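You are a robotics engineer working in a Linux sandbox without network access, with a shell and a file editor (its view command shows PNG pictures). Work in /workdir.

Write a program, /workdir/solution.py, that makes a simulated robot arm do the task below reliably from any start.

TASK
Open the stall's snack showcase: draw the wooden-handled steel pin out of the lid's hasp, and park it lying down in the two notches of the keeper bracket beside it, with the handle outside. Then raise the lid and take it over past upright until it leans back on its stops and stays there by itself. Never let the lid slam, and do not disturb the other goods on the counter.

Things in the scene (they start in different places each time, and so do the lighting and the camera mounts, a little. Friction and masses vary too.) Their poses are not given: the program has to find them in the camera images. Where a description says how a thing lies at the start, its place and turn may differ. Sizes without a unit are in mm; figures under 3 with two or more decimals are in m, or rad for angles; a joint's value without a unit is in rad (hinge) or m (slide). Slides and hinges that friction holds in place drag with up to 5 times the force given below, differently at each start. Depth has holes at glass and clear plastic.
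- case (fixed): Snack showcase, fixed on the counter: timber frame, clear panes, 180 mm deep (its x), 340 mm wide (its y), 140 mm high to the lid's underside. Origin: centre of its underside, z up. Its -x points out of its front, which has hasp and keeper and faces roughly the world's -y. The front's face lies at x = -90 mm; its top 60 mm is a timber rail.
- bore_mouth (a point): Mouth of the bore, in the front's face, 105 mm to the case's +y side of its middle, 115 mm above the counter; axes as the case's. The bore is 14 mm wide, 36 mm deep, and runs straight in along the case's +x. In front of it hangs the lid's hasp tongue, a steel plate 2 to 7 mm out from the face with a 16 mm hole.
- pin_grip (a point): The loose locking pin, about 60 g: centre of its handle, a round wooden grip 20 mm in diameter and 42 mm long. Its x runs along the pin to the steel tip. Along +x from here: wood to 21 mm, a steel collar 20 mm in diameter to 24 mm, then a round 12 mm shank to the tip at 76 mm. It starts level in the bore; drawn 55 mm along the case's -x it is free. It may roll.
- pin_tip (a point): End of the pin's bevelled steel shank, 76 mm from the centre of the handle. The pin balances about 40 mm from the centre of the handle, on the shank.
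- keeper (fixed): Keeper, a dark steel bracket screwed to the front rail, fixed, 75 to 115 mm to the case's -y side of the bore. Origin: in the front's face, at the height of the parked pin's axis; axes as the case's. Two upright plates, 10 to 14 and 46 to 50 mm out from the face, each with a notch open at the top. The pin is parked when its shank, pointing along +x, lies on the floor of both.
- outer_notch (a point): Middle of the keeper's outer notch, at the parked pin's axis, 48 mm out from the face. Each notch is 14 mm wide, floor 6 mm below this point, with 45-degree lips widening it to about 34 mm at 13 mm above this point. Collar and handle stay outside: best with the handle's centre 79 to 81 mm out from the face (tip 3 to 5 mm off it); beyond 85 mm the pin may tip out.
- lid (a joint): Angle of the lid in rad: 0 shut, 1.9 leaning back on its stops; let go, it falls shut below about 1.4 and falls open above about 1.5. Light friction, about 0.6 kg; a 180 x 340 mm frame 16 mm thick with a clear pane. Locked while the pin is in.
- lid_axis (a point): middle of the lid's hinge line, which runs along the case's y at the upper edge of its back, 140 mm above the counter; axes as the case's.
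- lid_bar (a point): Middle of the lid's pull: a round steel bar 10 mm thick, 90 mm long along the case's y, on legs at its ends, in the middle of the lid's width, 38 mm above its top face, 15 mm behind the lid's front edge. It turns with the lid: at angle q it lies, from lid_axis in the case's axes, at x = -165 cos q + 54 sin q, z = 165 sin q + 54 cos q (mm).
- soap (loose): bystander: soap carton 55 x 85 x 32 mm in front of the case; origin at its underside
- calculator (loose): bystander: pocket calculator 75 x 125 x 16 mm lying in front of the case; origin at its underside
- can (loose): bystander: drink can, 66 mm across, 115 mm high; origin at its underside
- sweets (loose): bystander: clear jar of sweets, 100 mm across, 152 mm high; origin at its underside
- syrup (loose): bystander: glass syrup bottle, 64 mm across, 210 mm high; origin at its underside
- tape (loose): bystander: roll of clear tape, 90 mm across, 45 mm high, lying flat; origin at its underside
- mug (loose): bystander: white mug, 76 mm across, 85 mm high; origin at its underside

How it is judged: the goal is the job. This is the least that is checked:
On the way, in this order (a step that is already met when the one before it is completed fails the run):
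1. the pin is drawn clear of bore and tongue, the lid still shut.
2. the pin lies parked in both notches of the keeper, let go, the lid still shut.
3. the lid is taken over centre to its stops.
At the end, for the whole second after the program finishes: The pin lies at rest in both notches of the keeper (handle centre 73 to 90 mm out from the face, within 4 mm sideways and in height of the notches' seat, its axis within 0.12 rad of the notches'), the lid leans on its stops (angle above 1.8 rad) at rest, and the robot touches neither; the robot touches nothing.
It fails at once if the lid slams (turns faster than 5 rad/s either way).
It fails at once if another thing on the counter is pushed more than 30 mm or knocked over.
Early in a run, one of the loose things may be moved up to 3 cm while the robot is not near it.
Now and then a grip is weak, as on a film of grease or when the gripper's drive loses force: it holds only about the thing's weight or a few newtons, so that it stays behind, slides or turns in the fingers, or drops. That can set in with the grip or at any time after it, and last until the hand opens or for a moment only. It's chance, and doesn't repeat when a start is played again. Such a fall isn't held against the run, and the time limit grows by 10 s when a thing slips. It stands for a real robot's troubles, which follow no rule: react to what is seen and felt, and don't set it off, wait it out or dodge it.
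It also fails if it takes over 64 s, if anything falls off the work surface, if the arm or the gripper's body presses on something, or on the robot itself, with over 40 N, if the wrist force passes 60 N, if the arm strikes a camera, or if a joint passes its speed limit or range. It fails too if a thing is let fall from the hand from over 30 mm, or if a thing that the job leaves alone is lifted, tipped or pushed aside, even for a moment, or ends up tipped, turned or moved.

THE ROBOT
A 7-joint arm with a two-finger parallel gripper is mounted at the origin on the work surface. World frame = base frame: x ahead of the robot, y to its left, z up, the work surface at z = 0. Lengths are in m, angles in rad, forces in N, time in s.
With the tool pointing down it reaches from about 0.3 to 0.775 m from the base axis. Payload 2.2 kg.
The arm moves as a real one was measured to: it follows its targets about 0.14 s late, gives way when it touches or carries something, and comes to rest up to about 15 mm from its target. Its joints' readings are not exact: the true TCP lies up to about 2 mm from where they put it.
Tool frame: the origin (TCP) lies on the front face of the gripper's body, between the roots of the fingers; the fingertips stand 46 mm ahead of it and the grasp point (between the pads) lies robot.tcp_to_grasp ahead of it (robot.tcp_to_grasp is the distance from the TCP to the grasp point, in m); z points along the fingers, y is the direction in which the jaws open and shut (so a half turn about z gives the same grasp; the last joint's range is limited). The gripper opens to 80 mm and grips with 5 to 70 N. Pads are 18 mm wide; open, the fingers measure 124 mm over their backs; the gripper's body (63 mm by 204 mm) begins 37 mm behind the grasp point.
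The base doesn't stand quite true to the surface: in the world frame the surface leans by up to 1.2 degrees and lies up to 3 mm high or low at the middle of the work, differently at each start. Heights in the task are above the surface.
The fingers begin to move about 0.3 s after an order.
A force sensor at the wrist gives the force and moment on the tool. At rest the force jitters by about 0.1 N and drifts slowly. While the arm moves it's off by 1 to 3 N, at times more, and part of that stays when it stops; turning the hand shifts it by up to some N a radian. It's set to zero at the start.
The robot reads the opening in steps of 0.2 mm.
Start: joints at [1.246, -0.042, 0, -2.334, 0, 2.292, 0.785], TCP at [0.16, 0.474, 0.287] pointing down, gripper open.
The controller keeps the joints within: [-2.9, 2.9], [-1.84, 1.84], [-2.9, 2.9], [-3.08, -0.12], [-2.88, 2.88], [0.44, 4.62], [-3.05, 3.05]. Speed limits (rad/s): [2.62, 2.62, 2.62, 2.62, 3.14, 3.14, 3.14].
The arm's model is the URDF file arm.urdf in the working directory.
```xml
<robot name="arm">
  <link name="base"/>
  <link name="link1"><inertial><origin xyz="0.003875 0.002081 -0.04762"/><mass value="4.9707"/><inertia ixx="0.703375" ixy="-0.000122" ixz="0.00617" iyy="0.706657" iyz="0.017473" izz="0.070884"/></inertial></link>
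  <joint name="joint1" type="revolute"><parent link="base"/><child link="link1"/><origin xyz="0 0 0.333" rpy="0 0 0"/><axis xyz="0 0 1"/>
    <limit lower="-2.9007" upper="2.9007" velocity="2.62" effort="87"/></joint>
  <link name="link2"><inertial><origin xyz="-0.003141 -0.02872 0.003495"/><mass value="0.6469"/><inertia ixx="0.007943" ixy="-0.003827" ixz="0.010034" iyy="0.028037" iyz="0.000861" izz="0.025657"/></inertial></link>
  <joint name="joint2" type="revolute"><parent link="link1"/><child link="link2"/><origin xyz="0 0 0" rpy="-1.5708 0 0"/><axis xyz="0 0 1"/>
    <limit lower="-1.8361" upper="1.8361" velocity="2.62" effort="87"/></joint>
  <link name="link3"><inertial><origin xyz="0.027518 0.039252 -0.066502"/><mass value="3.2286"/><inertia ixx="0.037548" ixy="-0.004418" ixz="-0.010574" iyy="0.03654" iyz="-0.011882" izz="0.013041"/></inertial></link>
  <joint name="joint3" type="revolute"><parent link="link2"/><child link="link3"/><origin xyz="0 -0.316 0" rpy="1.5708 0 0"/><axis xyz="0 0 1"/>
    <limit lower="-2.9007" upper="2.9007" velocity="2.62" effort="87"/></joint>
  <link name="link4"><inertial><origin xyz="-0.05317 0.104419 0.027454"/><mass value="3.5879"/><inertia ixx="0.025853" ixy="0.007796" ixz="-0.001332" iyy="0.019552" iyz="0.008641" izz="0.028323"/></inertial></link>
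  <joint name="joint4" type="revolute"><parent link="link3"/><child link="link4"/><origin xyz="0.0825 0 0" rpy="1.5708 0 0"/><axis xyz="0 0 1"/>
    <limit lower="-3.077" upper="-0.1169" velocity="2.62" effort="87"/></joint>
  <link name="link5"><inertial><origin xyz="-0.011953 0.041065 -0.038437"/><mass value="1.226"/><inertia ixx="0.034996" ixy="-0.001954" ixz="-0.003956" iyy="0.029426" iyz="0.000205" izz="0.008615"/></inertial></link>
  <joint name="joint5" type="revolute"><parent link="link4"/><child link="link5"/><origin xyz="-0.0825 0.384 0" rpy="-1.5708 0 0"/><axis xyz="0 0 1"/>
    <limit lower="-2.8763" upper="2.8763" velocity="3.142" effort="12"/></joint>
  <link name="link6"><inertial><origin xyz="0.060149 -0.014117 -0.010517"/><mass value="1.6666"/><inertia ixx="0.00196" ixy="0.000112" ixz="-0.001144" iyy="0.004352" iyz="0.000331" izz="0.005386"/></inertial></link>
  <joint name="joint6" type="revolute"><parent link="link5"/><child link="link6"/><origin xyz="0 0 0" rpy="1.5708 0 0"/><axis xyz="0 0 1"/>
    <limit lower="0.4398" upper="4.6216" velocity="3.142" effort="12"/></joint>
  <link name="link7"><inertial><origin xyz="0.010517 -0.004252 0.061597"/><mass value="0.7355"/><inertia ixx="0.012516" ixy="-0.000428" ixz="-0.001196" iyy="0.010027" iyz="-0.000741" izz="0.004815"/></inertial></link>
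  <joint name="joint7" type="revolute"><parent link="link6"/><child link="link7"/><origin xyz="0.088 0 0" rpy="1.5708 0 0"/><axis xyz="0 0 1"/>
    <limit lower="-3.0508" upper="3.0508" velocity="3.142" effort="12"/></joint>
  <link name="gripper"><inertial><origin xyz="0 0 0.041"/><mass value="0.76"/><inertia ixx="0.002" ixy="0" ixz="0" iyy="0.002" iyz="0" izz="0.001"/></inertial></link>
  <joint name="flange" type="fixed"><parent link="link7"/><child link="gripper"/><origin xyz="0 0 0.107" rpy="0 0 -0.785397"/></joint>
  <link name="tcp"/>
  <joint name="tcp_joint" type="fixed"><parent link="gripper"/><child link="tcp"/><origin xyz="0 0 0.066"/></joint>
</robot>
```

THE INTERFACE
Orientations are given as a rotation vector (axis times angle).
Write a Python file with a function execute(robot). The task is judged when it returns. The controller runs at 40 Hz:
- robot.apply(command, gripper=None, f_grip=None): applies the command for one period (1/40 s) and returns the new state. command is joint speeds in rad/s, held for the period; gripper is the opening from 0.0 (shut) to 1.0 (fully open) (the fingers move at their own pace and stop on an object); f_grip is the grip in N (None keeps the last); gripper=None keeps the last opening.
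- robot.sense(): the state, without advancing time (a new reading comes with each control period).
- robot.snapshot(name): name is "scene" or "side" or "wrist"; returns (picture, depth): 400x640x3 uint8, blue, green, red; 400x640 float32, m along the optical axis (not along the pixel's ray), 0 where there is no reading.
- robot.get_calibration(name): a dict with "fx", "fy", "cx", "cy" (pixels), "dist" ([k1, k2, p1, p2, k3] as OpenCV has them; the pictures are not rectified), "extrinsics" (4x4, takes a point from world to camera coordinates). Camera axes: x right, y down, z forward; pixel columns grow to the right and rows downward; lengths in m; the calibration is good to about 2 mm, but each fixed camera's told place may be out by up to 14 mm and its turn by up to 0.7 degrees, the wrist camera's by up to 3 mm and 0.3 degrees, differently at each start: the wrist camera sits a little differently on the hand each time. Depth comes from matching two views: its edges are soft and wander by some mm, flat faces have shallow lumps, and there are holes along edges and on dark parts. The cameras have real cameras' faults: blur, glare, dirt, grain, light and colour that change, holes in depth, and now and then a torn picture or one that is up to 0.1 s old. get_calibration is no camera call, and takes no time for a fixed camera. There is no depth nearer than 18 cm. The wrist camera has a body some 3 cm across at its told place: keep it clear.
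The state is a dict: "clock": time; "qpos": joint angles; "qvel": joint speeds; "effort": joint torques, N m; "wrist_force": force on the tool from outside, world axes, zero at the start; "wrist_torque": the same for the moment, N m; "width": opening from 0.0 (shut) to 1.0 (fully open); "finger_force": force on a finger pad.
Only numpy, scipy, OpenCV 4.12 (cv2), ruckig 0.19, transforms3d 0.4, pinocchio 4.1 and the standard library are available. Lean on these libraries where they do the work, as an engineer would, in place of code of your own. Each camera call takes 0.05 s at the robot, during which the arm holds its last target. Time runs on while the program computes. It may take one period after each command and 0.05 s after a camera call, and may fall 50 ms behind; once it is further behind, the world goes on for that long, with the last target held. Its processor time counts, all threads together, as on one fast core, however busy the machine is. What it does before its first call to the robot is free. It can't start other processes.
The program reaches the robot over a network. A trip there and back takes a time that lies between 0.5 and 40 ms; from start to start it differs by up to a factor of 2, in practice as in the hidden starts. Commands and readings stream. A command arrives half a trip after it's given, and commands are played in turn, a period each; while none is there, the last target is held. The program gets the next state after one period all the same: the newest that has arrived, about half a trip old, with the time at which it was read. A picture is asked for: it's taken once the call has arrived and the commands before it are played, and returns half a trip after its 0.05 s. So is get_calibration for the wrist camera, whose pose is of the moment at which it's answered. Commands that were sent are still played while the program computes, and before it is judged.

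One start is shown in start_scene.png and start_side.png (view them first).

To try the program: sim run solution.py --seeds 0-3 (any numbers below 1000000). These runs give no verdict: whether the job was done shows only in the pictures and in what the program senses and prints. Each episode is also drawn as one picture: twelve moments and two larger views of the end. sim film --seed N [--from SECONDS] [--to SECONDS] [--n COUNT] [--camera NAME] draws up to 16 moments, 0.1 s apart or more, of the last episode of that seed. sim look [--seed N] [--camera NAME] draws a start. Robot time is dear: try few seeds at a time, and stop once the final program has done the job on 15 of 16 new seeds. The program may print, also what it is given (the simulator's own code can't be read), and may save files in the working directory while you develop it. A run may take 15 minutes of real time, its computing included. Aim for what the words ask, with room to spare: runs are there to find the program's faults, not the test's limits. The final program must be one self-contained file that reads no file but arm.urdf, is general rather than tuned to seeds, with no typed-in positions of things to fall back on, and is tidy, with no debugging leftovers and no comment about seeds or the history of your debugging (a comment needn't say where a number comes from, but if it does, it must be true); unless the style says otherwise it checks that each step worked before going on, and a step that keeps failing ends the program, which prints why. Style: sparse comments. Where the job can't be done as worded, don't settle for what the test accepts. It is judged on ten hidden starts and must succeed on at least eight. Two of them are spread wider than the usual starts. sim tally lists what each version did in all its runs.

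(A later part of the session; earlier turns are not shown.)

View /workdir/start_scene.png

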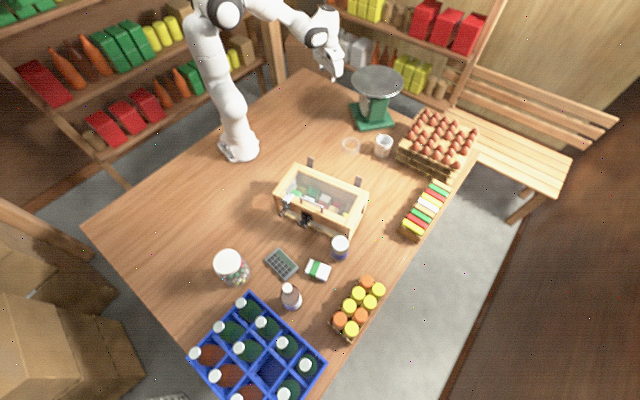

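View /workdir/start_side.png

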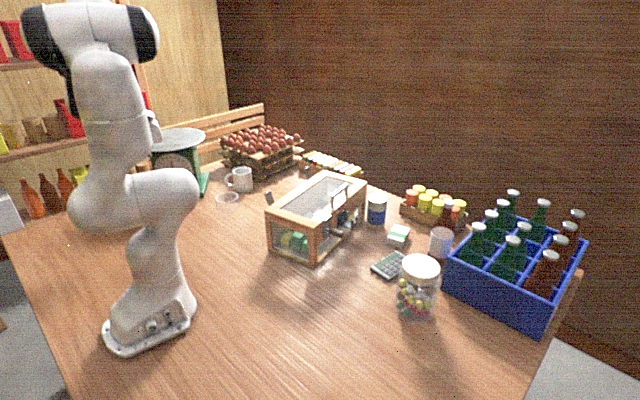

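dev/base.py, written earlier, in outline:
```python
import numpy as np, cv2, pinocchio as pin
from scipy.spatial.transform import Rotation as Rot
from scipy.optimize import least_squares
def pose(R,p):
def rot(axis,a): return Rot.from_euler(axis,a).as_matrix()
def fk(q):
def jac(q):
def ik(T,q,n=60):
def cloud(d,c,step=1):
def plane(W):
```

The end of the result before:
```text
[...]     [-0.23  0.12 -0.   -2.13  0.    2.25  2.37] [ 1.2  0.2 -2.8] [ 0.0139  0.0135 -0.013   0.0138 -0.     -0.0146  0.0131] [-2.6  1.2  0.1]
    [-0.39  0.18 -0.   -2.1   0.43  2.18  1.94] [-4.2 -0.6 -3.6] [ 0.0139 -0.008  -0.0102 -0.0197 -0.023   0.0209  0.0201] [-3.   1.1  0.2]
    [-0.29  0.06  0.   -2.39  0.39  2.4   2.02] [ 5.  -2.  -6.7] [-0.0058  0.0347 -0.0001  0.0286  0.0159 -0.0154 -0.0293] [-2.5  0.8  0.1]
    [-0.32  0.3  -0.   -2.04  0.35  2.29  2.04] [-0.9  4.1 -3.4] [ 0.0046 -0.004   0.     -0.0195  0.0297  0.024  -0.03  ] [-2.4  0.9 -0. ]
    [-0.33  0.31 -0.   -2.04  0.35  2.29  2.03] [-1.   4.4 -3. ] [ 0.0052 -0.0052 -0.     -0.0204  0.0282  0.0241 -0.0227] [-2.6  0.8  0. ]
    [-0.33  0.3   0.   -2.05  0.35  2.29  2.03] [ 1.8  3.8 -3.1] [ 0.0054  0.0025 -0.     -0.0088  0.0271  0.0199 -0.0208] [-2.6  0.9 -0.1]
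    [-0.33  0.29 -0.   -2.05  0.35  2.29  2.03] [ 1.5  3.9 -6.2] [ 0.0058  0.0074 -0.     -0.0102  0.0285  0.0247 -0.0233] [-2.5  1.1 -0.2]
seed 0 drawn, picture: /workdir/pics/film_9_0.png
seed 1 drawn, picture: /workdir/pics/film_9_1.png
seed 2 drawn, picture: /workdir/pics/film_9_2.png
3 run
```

```bash
cd /workdir; cat > dev/v1.py <<'E'
import sys; sys.path.insert(0,'dev')
from base import *
import pickle,glob
for k,f in enumerate(sorted(glob.glob('data/p1_*.pkl'))):
    o=pickle.load(open(f,'rb'))
    ims=[s[0] for s in o['shots'][:5]]
    d=o['shots'][1][1]; dc=cv2.applyColorMap(np.clip((d-.17)/.25*255,0,255).astype(np.uint8),cv2.COLORMAP_JET); dc[d==0]=0
    ims.append(dc)
    cv2.imwrite('pics/v1_%d.png'%k,np.vstack([np.hstack(ims[0:2]),np.hstack(ims[2:4]),np.hstack(ims[4:6])]))
E
python3 dev/v1.py; python3 -c "import matplotlib; print(matplotlib.__version__)"
```

View /workdir/pics/v1_0.png

View /workdir/pics/v1_1.png

View /workdir/pics/v1_2.png

View /workdir/pics/film_9_0.png

```text
Traceback (most recent call last):
  File "<string>", line 1, in <module>
    import matplotlib; print(matplotlib.__version__)
    ^^^^^^^^^^^^^^^^^
ModuleNotFoundError: No module named 'matplotlib'
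```

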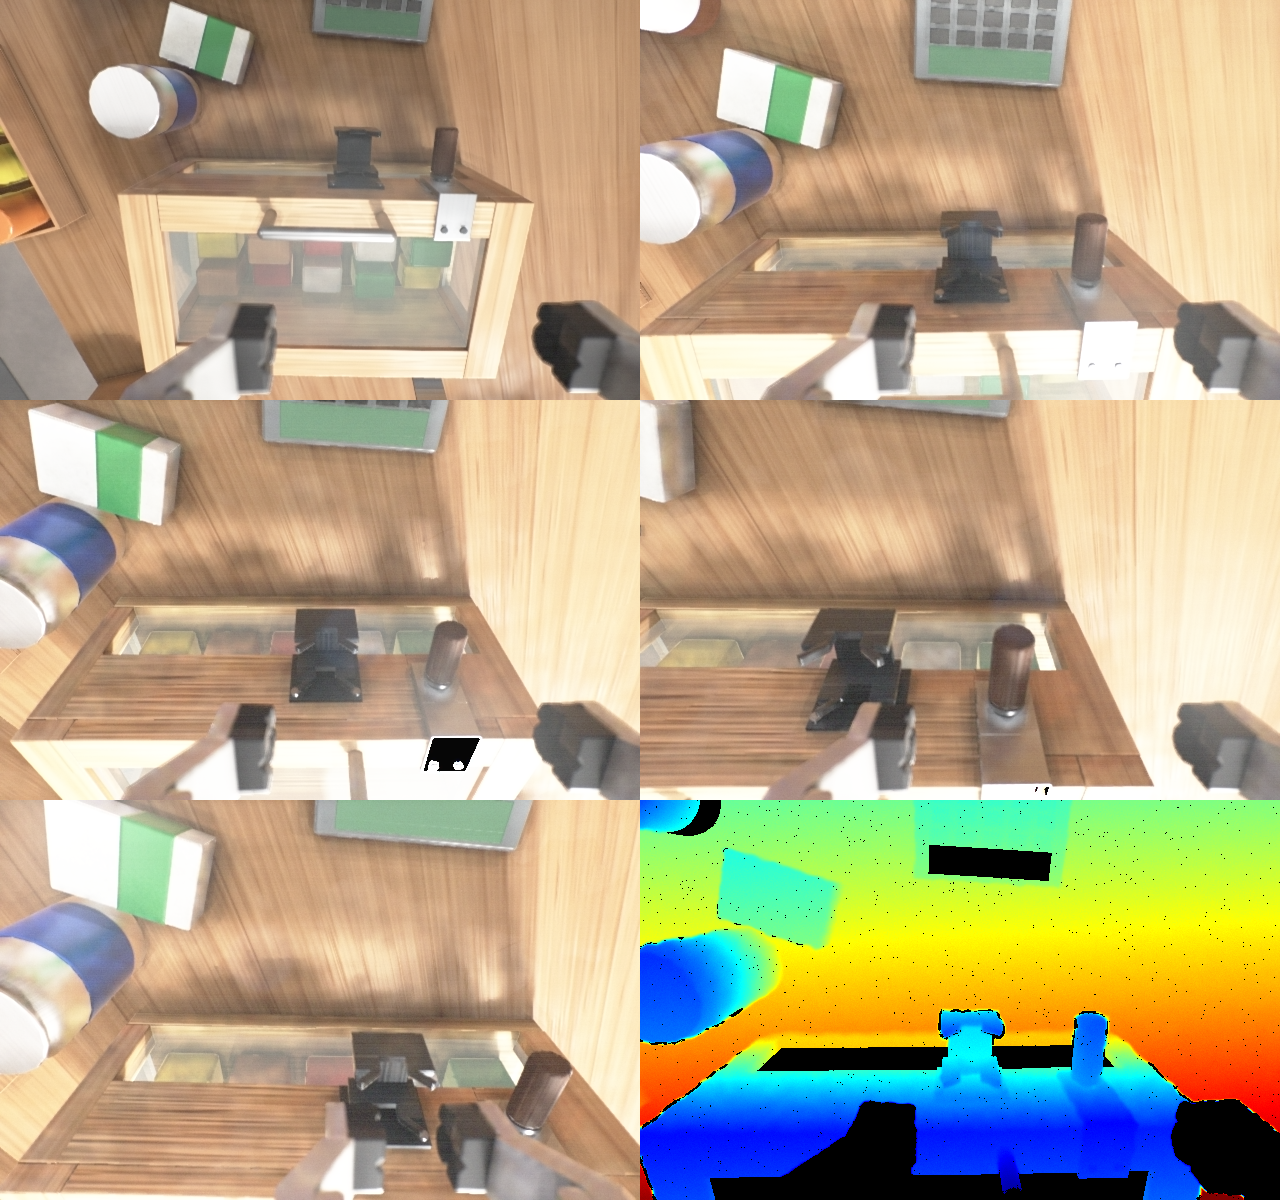

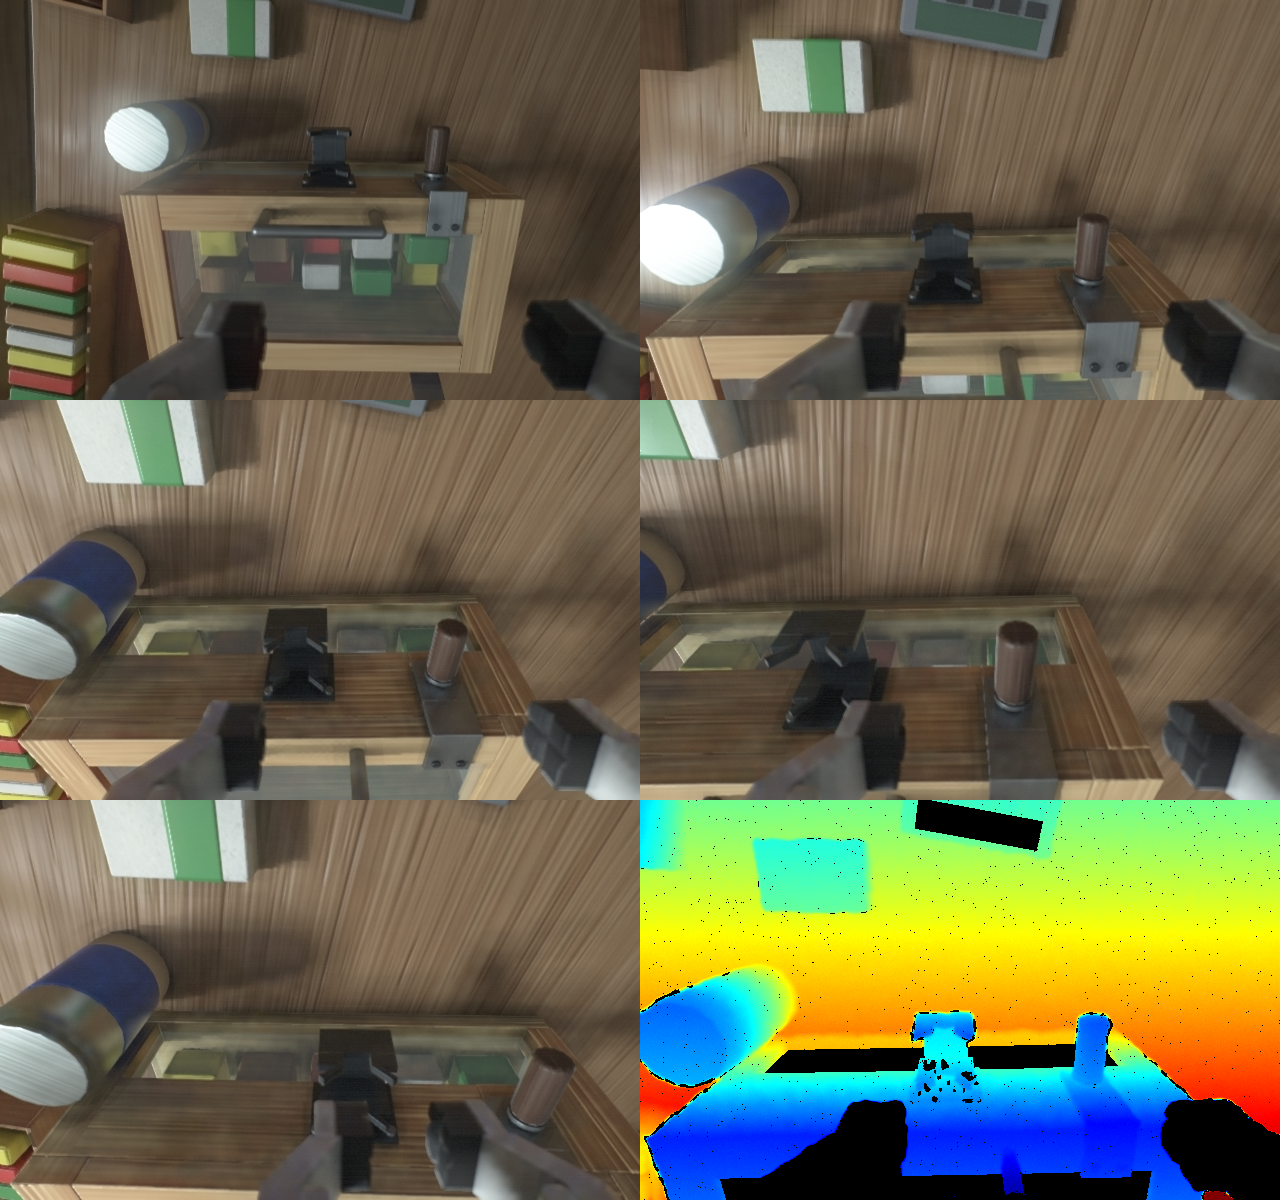

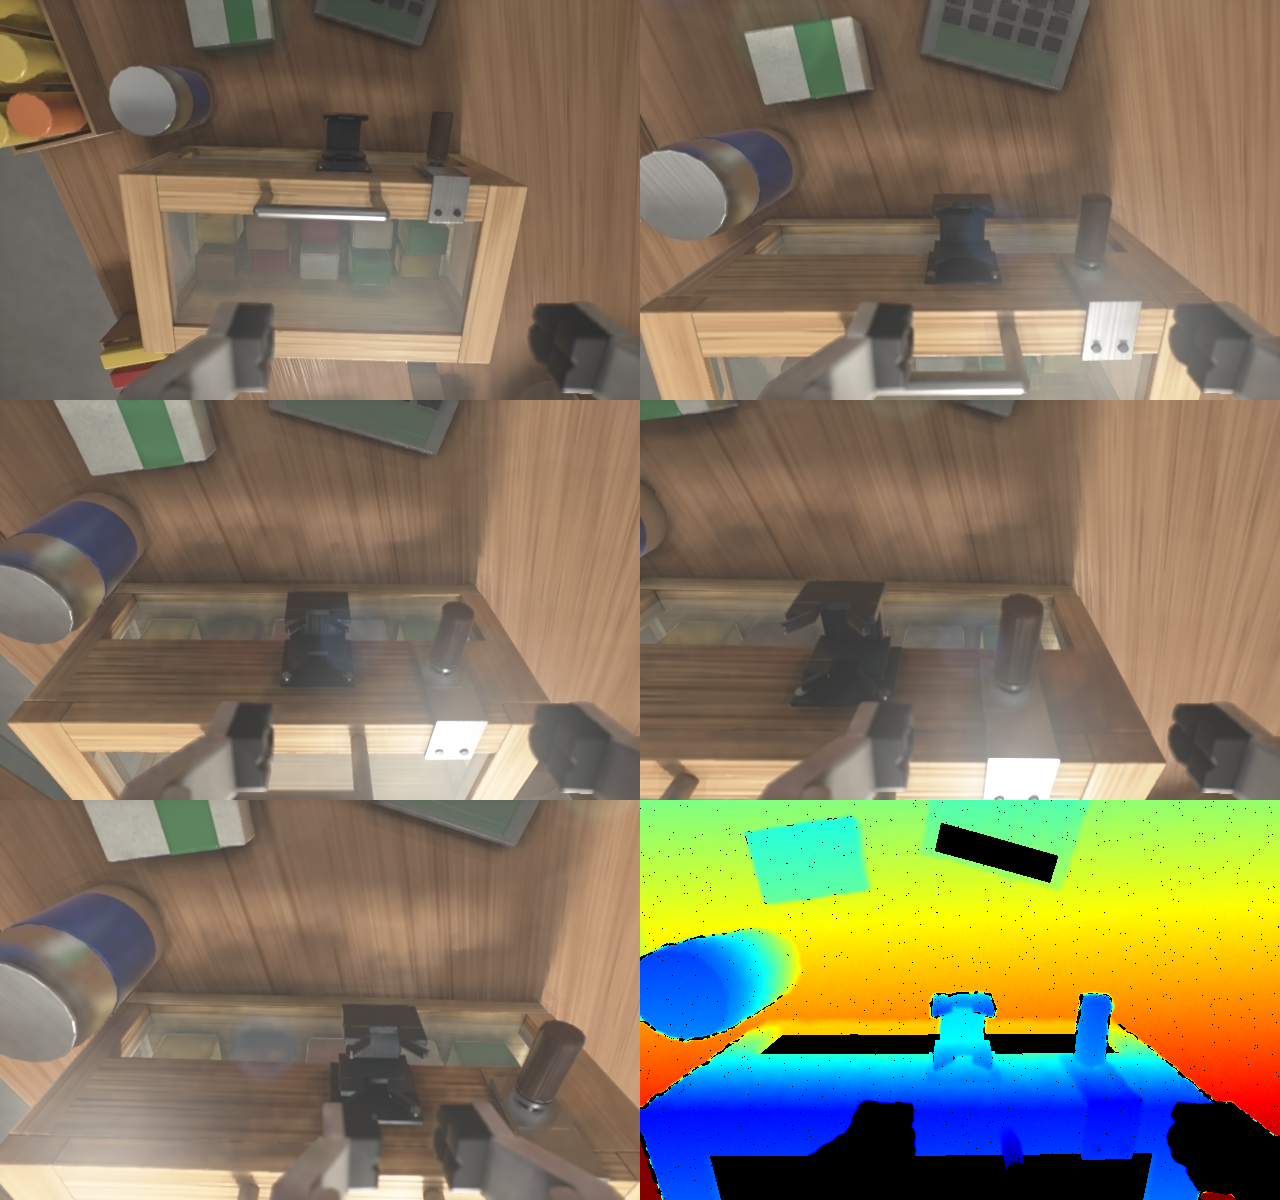

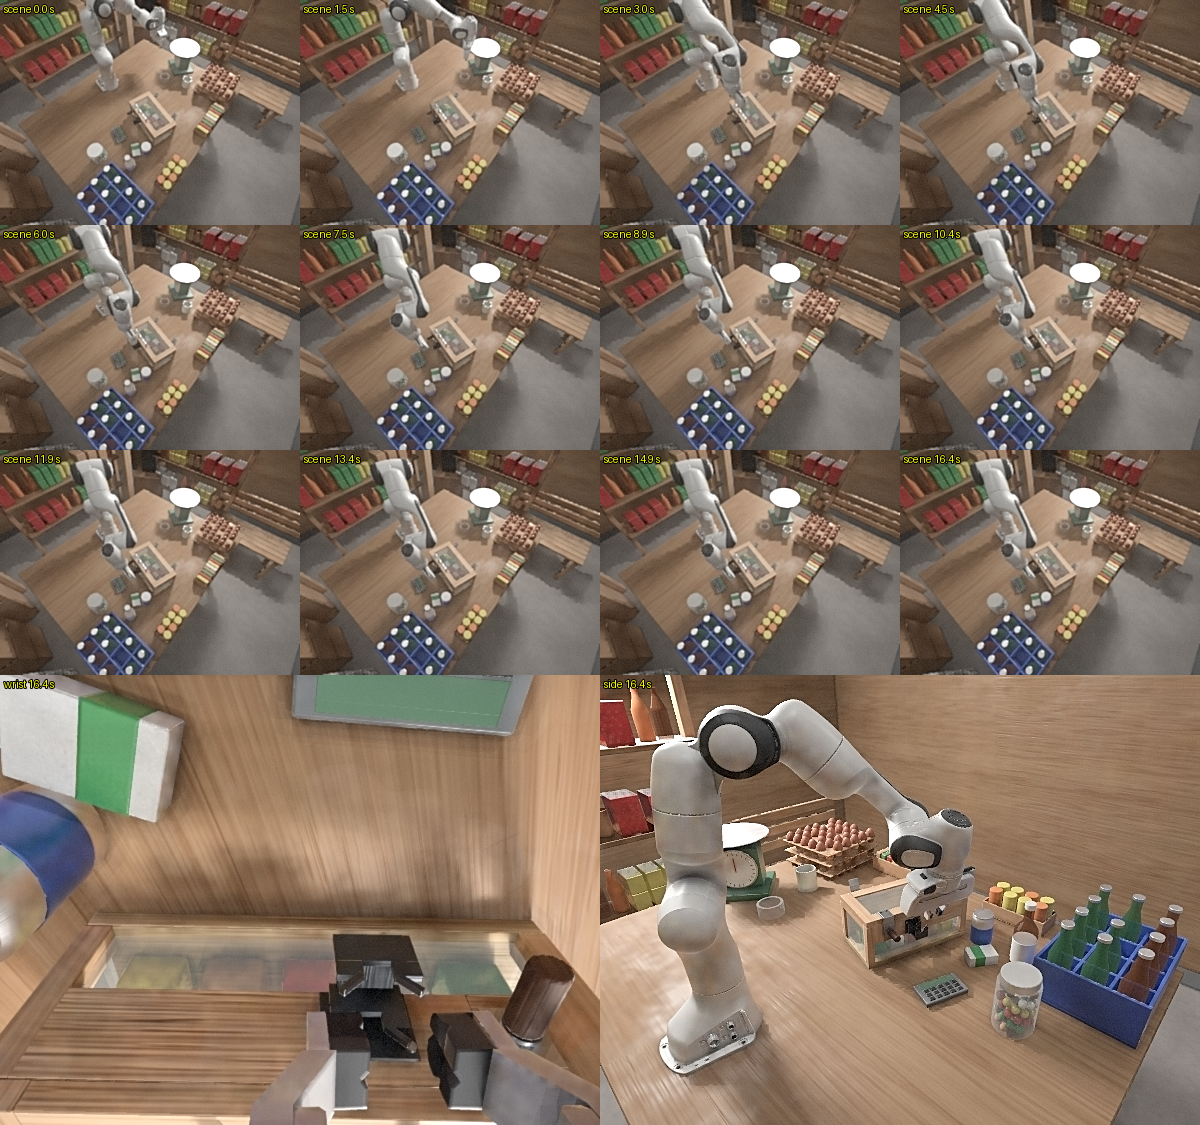

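```bash
cd /workdir; cat > dev/plot.py <<'E'
import numpy as np, cv2
COL=[(0,0,255),(0,160,0),(255,0,0),(0,160,200),(200,0,200),(160,160,0),(0,0,0)]
def plot(t,Y,title,w=1400,h=200,ylim=None):
    Y=np.asarray(Y).reshape(len(t),-1); im=np.full((h,w,3),255,np.uint8)
    lo,hi=ylim or (Y.min(),Y.max()); hi=max(hi,lo+1e-9); t=np.asarray(t)
    X=((t-t[0])/(t[-1]-t[0])*(w-1))
    for s in range(int(t[0])+1,int(t[-1])+1):
        x=int((s-t[0])/(t[-1]-t[0])*(w-1)); cv2.line(im,(x,0),(x,h),(225,225,225)); cv2.putText(im,str(s),(x,h-3),0,.35,(90,90,90))
    y0=int((hi)/(hi-lo)*(h-1)); cv2.line(im,(0,y0),(w,y0),(180,180,180))
    for k in range(Y.shape[1]):
        cv2.polylines(im,[np.c_[X,(hi-Y[:,k])/(hi-lo)*(h-1)].astype(np.int32)],False,COL[k],1,cv2.LINE_AA)
    cv2.putText(im,'%s [%.4g,%.4g]'%(title,lo,hi),(5,14),0,.45,(0,0,0)); im[-1]=0
    return im
def scat(P,a,b,c,ra,rb,rc,s=3000):
    im=np.full((int((rb[1]-rb[0])*s),int((ra[1]-ra[0])*s),3),255,np.uint8)
    for v in np.arange(np.ceil(ra[0]*100),ra[1]*100): im[:,min(im.shape[1]-1,int((v/100-ra[0])*s))]=215 if v%5 else 150
    for v in np.arange(np.ceil(rb[0]*100),rb[1]*100): im[min(im.shape[0]-1,int((rb[1]-v/100)*s))]=215 if v%5 else 150
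    k=(P[:,a]>ra[0])&(P[:,a]<ra[1])&(P[:,b]>rb[0])&(P[:,b]<rb[1])&(P[:,c]>rc[0])&(P[:,c]<rc[1]); P=P[k]
    if len(P)==0: return im
    P=P[np.argsort(P[:,c])]
    col=cv2.applyColorMap(((P[:,c]-rc[0])/(rc[1]-rc[0])*255).astype(np.uint8)[:,None],cv2.COLORMAP_JET)[:,0]
    i=((rb[1]-P[:,b])*s).astype(int).clip(0,im.shape[0]-2); j=((P[:,a]-ra[0])*s).astype(int).clip(0,im.shape[1]-2)
    for di in (0,1):
        for dj in (0,1): im[i+di,j+dj]=col
    return im
E
cat > dev/v2.py <<'E'
import sys; sys.path.insert(0,'dev')
from base import *; from plot import *
import pickle,glob
for k,f in enumerate(sorted(glob.glob('data/p1_*.pkl'))):
    o=pickle.load(open(f,'rb')); Ci=np.linalg.inv(o['C']); rows=[]
    for s in o['shots'][:3]:
        W=cloud(s[1],s[2]); print(plane(W).round(4)); P=W@Ci[:3,:3].T+Ci[:3,3]
        rows.append(np.hstack([scat(P,1,0,2,(-.05,.19),(-.18,-.05),(.07,.17)),scat(P[P[:,1]>.075],2,0,1,(.07,.2),(-.18,-.05),(.08,.13)),scat(P,2,0,1,(.07,.2),(-.18,-.05),(-.04,.06))]))
    cv2.imwrite('pics/v2_%d.png'%k,np.vstack(rows))
t=np.array([s['clock'] for q,s in o['log']]); Q=np.array([q for q,s in o['log']]); M=np.array([s['qpos'] for q,s in o['log']])
Qd=np.array([np.interp(t-.14,t,Q[:,j]) for j in range(7)]).T
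V=np.gradient(Q,t,axis=0)
cv2.imwrite('pics/resp.png',np.vstack([plot(t,np.c_[(M-Qd)[:,j],V[:,j]*.1],'j%d'%(j+1),h=150,ylim=(-.06,.06)) for j in range(7)]+[plot(t,[s['wrist_force'] for q,s in o['log']],'F')]))
E
python3 dev/v2.py
```

View /workdir/pics/v2_1.png

View /workdir/pics/resp.png

```text
[0.0056 0.0103 0.0028]
[0.0059 0.0105 0.0029]
[0.0058 0.0107 0.0039]
[-0.0136  0.0015  0.0101]
[-0.0132  0.0018  0.01  ]
[-0.013   0.0026  0.0108]
[ 0.0032  0.0146 -0.0024]
[ 0.0033  0.0149 -0.0018]
[0.0025 0.0152 0.    ]
```

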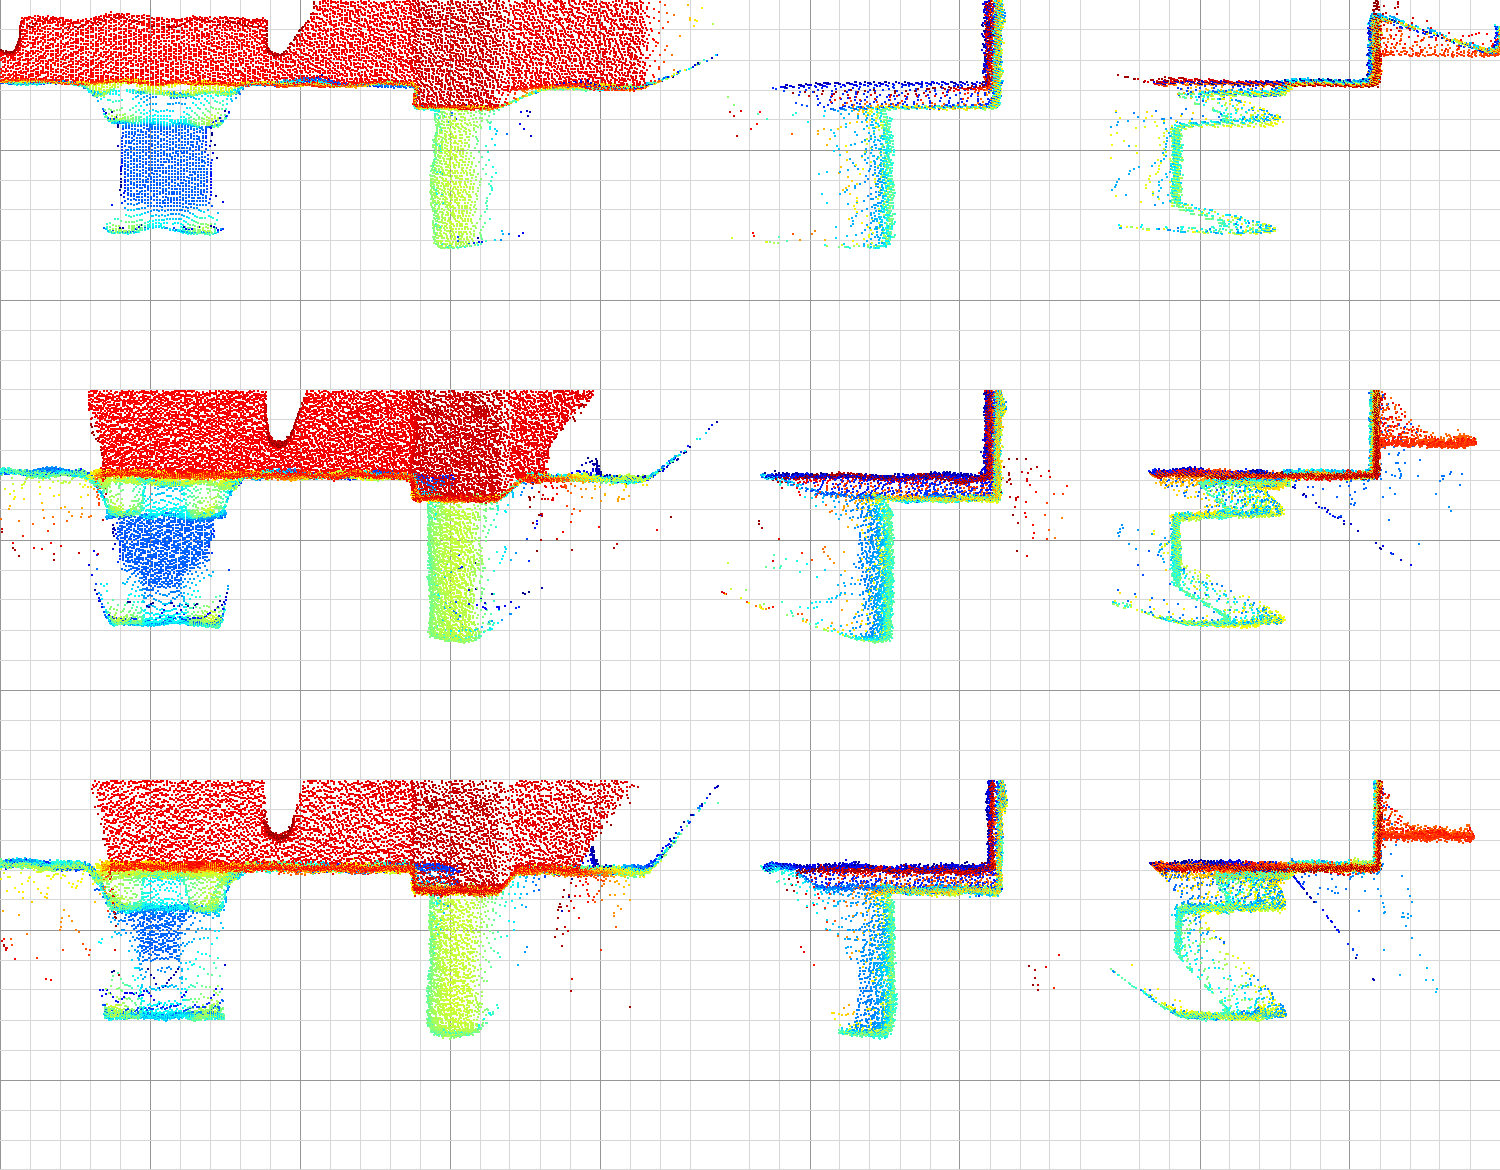

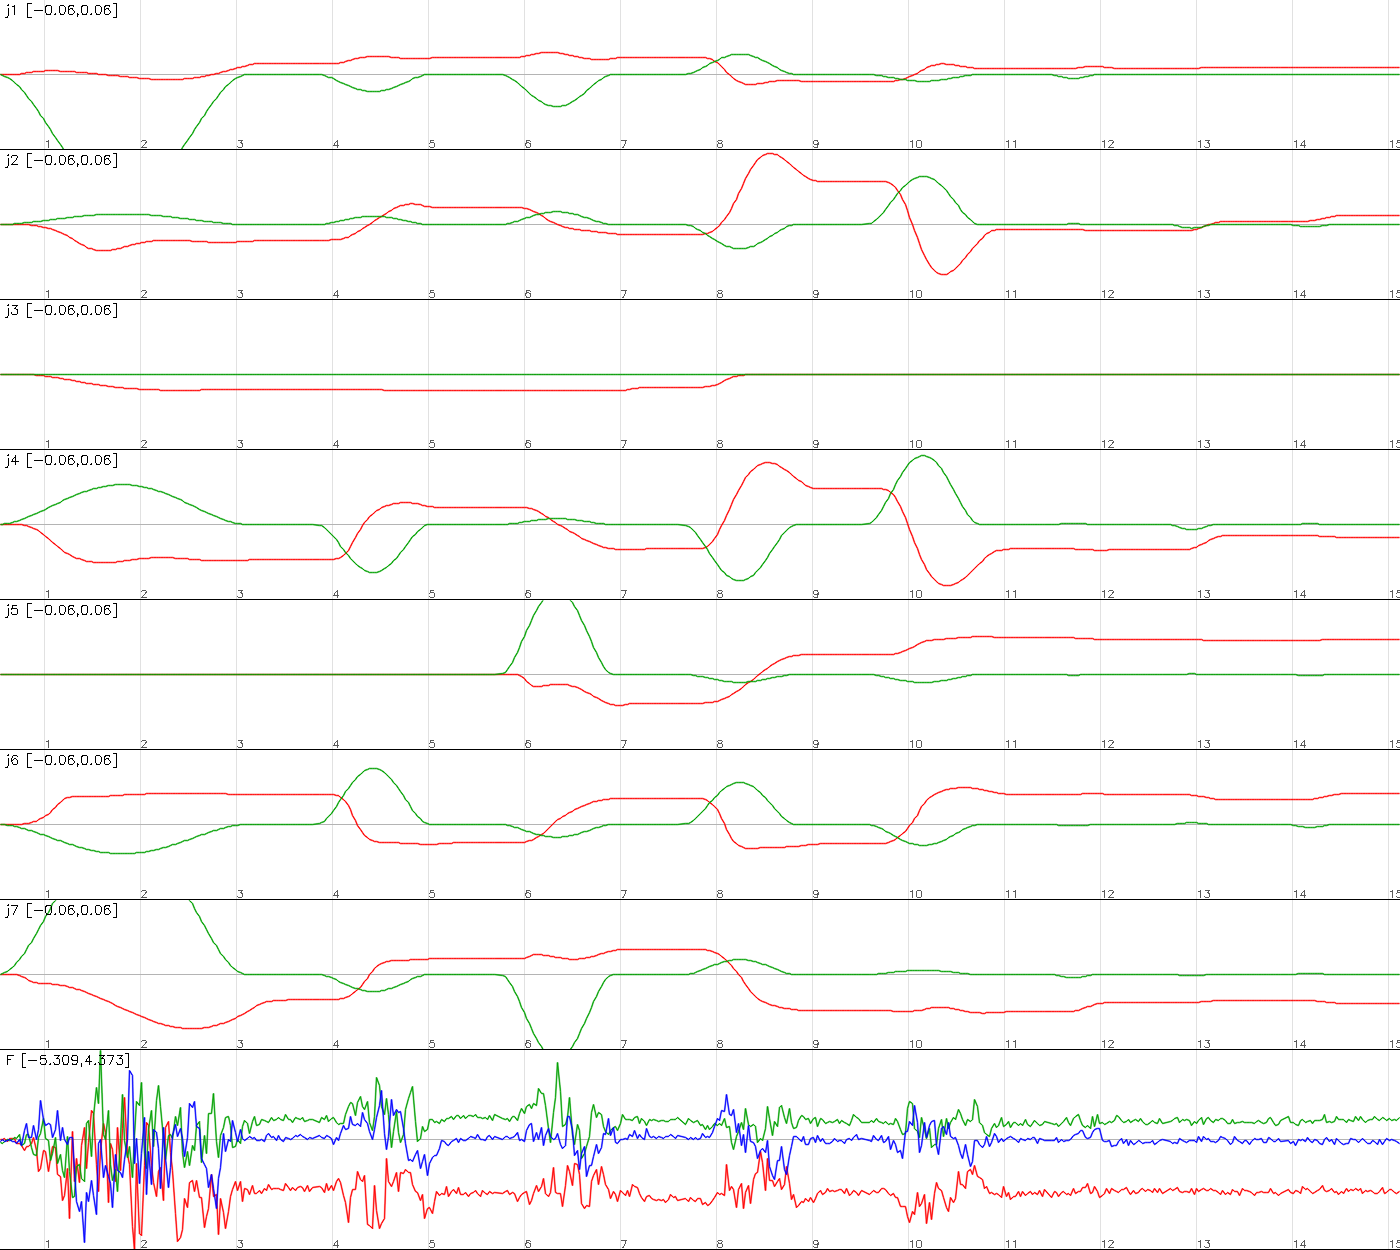

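```bash
cd /workdir; cat > dev/id.py <<'E'
import sys; sys.path.insert(0,'dev')
from base import *; from plot import *
import pickle,glob
from scipy.signal import savgol_filter
np.set_printoptions(precision=3,suppress=True,linewidth=150)
runs=[]
for k,f in enumerate(sorted(glob.glob('data/p1_*.pkl'))):
    o=pickle.load(open(f,'rb'))
    t=np.array([s['clock'] for q,s in o['log']]); Q=np.array([q for q,s in o['log']]); M=np.array([s['qpos'] for q,s in o['log']]); V=np.array([s['qvel'] for q,s in o['log']]); E=np.array([s['effort'] for q,s in o['log']])
    A=savgol_filter(V,5,2,deriv=1,delta=DT,axis=0)
    tau=np.array([pin.rnea(MODEL,DATA,M[i],V[i],A[i]).copy() for i in range(len(t))]); g=np.array([pin.computeGeneralizedGravity(MODEL,DATA,m).copy() for m in M])
    J=np.array([pin.computeFrameJacobian(MODEL,DATA,m,MODEL.getFrameId('gripper'),pin.LOCAL_WORLD_ALIGNED).copy() for m in M])
    runs.append((t,Q,M,V,A,E,tau,g,J))
print(np.unique(np.diff(t).round(3),return_counts=True))
cv2.imwrite('pics/eff.png',np.vstack([plot(t,np.c_[(E-g)[:,j],np.sign(V[:,j])*(abs(V[:,j])>.01),(tau-g)[:,j]],'j%d'%(j+1),h=150) for j in range(7)]))
for lag in (0,1,1.5,2,2.5,3):
  for r in [runs]:
    rows=[];rhs=[]
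    for t,Q,M,V,A,E,tau,g,J in r:
        n=np.arange(len(t)); e=np.array([np.interp(n-lag,n,Q[:,j]) for j in range(7)]).T-M
        for i in range(len(t)):
            Jl=J[i,:3].T@J[i,:3]; Jr=J[i,3:].T@J[i,3:]
            for j in range(7):
                if abs(V[i,j])>.015:
                    x=np.zeros(32); x[j]=e[i,j]; x[7]=(Jl@e[i])[j]; x[8]=(Jr@e[i])[j]; x[9+j]=-V[i,j]; x[16]=-(Jl@V[i])[j]; x[17]=-(Jr@V[i])[j]; x[18+j]=-np.sign(V[i,j]); x[25+j]=-A[i,j]
                    rows.append(x); rhs.append((tau-g)[i,j])
    X=np.array(rows);y=np.array(rhs); c=np.linalg.lstsq(X,y,rcond=None)[0]; print(lag,np.std(X@c-y),np.std(y)); print(' Kq',c[:7],'Kx',c[7:9],'\n D',c[9:16],c[16:18],'\n fr',c[18:25],'arm',c[25:])
E
python3 dev/id.py
```

View /workdir/pics/eff.png

```text
(array([0.025, 0.075, 0.083]), array([560,   2,   5]))
0 0.19578234477022585 0.5944716002370118
 Kq [ 13.264  -3.613 -28.747  10.187  10.066  12.394   2.93 ] Kx [113.485   5.611] 
 D [ 2.022 -1.589  5.491  2.817  0.984  1.512  0.291] [11.273  0.879] 
 fr [ 0.316  0.198 -0.362  0.335  0.333  0.227  0.136] arm [-0.843 -0.932 -0.359 -0.215  0.02   0.119  0.032]
1 0.2065806095220289 0.5944716002370118
 Kq [ 14.336  -1.855 -33.058  10.235  10.771  11.202   1.574] Kx [103.735   6.51 ] 
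 D [ 1.935 -1.126  4.286  2.723  0.82   1.119  0.089] [7.374 0.824] 
 fr [ 0.312  0.21  -0.395  0.28   0.357  0.209  0.117] arm [-1.011 -0.955 -0.415 -0.3   -0.011  0.087  0.005]
1.5 0.21133456328465633 0.5944716002370118
 Kq [ 14.403  -0.53  -34.296  10.097  10.507  10.29    0.849] Kx [96.58   6.577] 
 D [ 1.839 -0.863  3.68   2.645  0.676  0.903  0.006] [5.344 0.74 ] 
 fr [ 0.304  0.218 -0.406  0.251  0.348  0.191  0.102] arm [-1.09  -0.968 -0.424 -0.338 -0.026  0.073 -0.005]
2 0.21594810073792478 0.5944716002370118
 Kq [ 14.214   1.13  -35.136   9.872   9.804   9.161   0.106] Kx [87.467  6.422] 
 D [ 1.732 -0.586  3.079  2.564  0.513  0.689 -0.061] [3.303 0.634] 
 fr [ 0.291  0.228 -0.415  0.218  0.326  0.167  0.085] arm [-1.171 -0.983 -0.424 -0.375 -0.041  0.061 -0.013]
2.5 0.21937041320404627 0.5944716002370118
 Kq [ 13.981   2.858 -34.861   9.668   8.99    8.075  -0.425] Kx [78.241  6.158] 
 D [ 1.625 -0.34   2.438  2.479  0.355  0.498 -0.098] [1.439 0.526] 
 fr [ 0.279  0.238 -0.413  0.19   0.301  0.144  0.07 ] arm [-1.234 -0.999 -0.404 -0.405 -0.05   0.053 -0.017]
3 0.22240250254162158 0.5944716002370118
 Kq [ 13.64    4.803 -34.058   9.442   7.941   6.905  -0.878] Kx [67.672  5.763] 
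 D [ 1.526 -0.108  1.797  2.399  0.209  0.326 -0.119] [-0.303  0.418] 
 fr [ 0.264  0.249 -0.408  0.16   0.268  0.118  0.056] arm [-1.294 -1.018 -0.374 -0.433 -0.058  0.047 -0.019]
```

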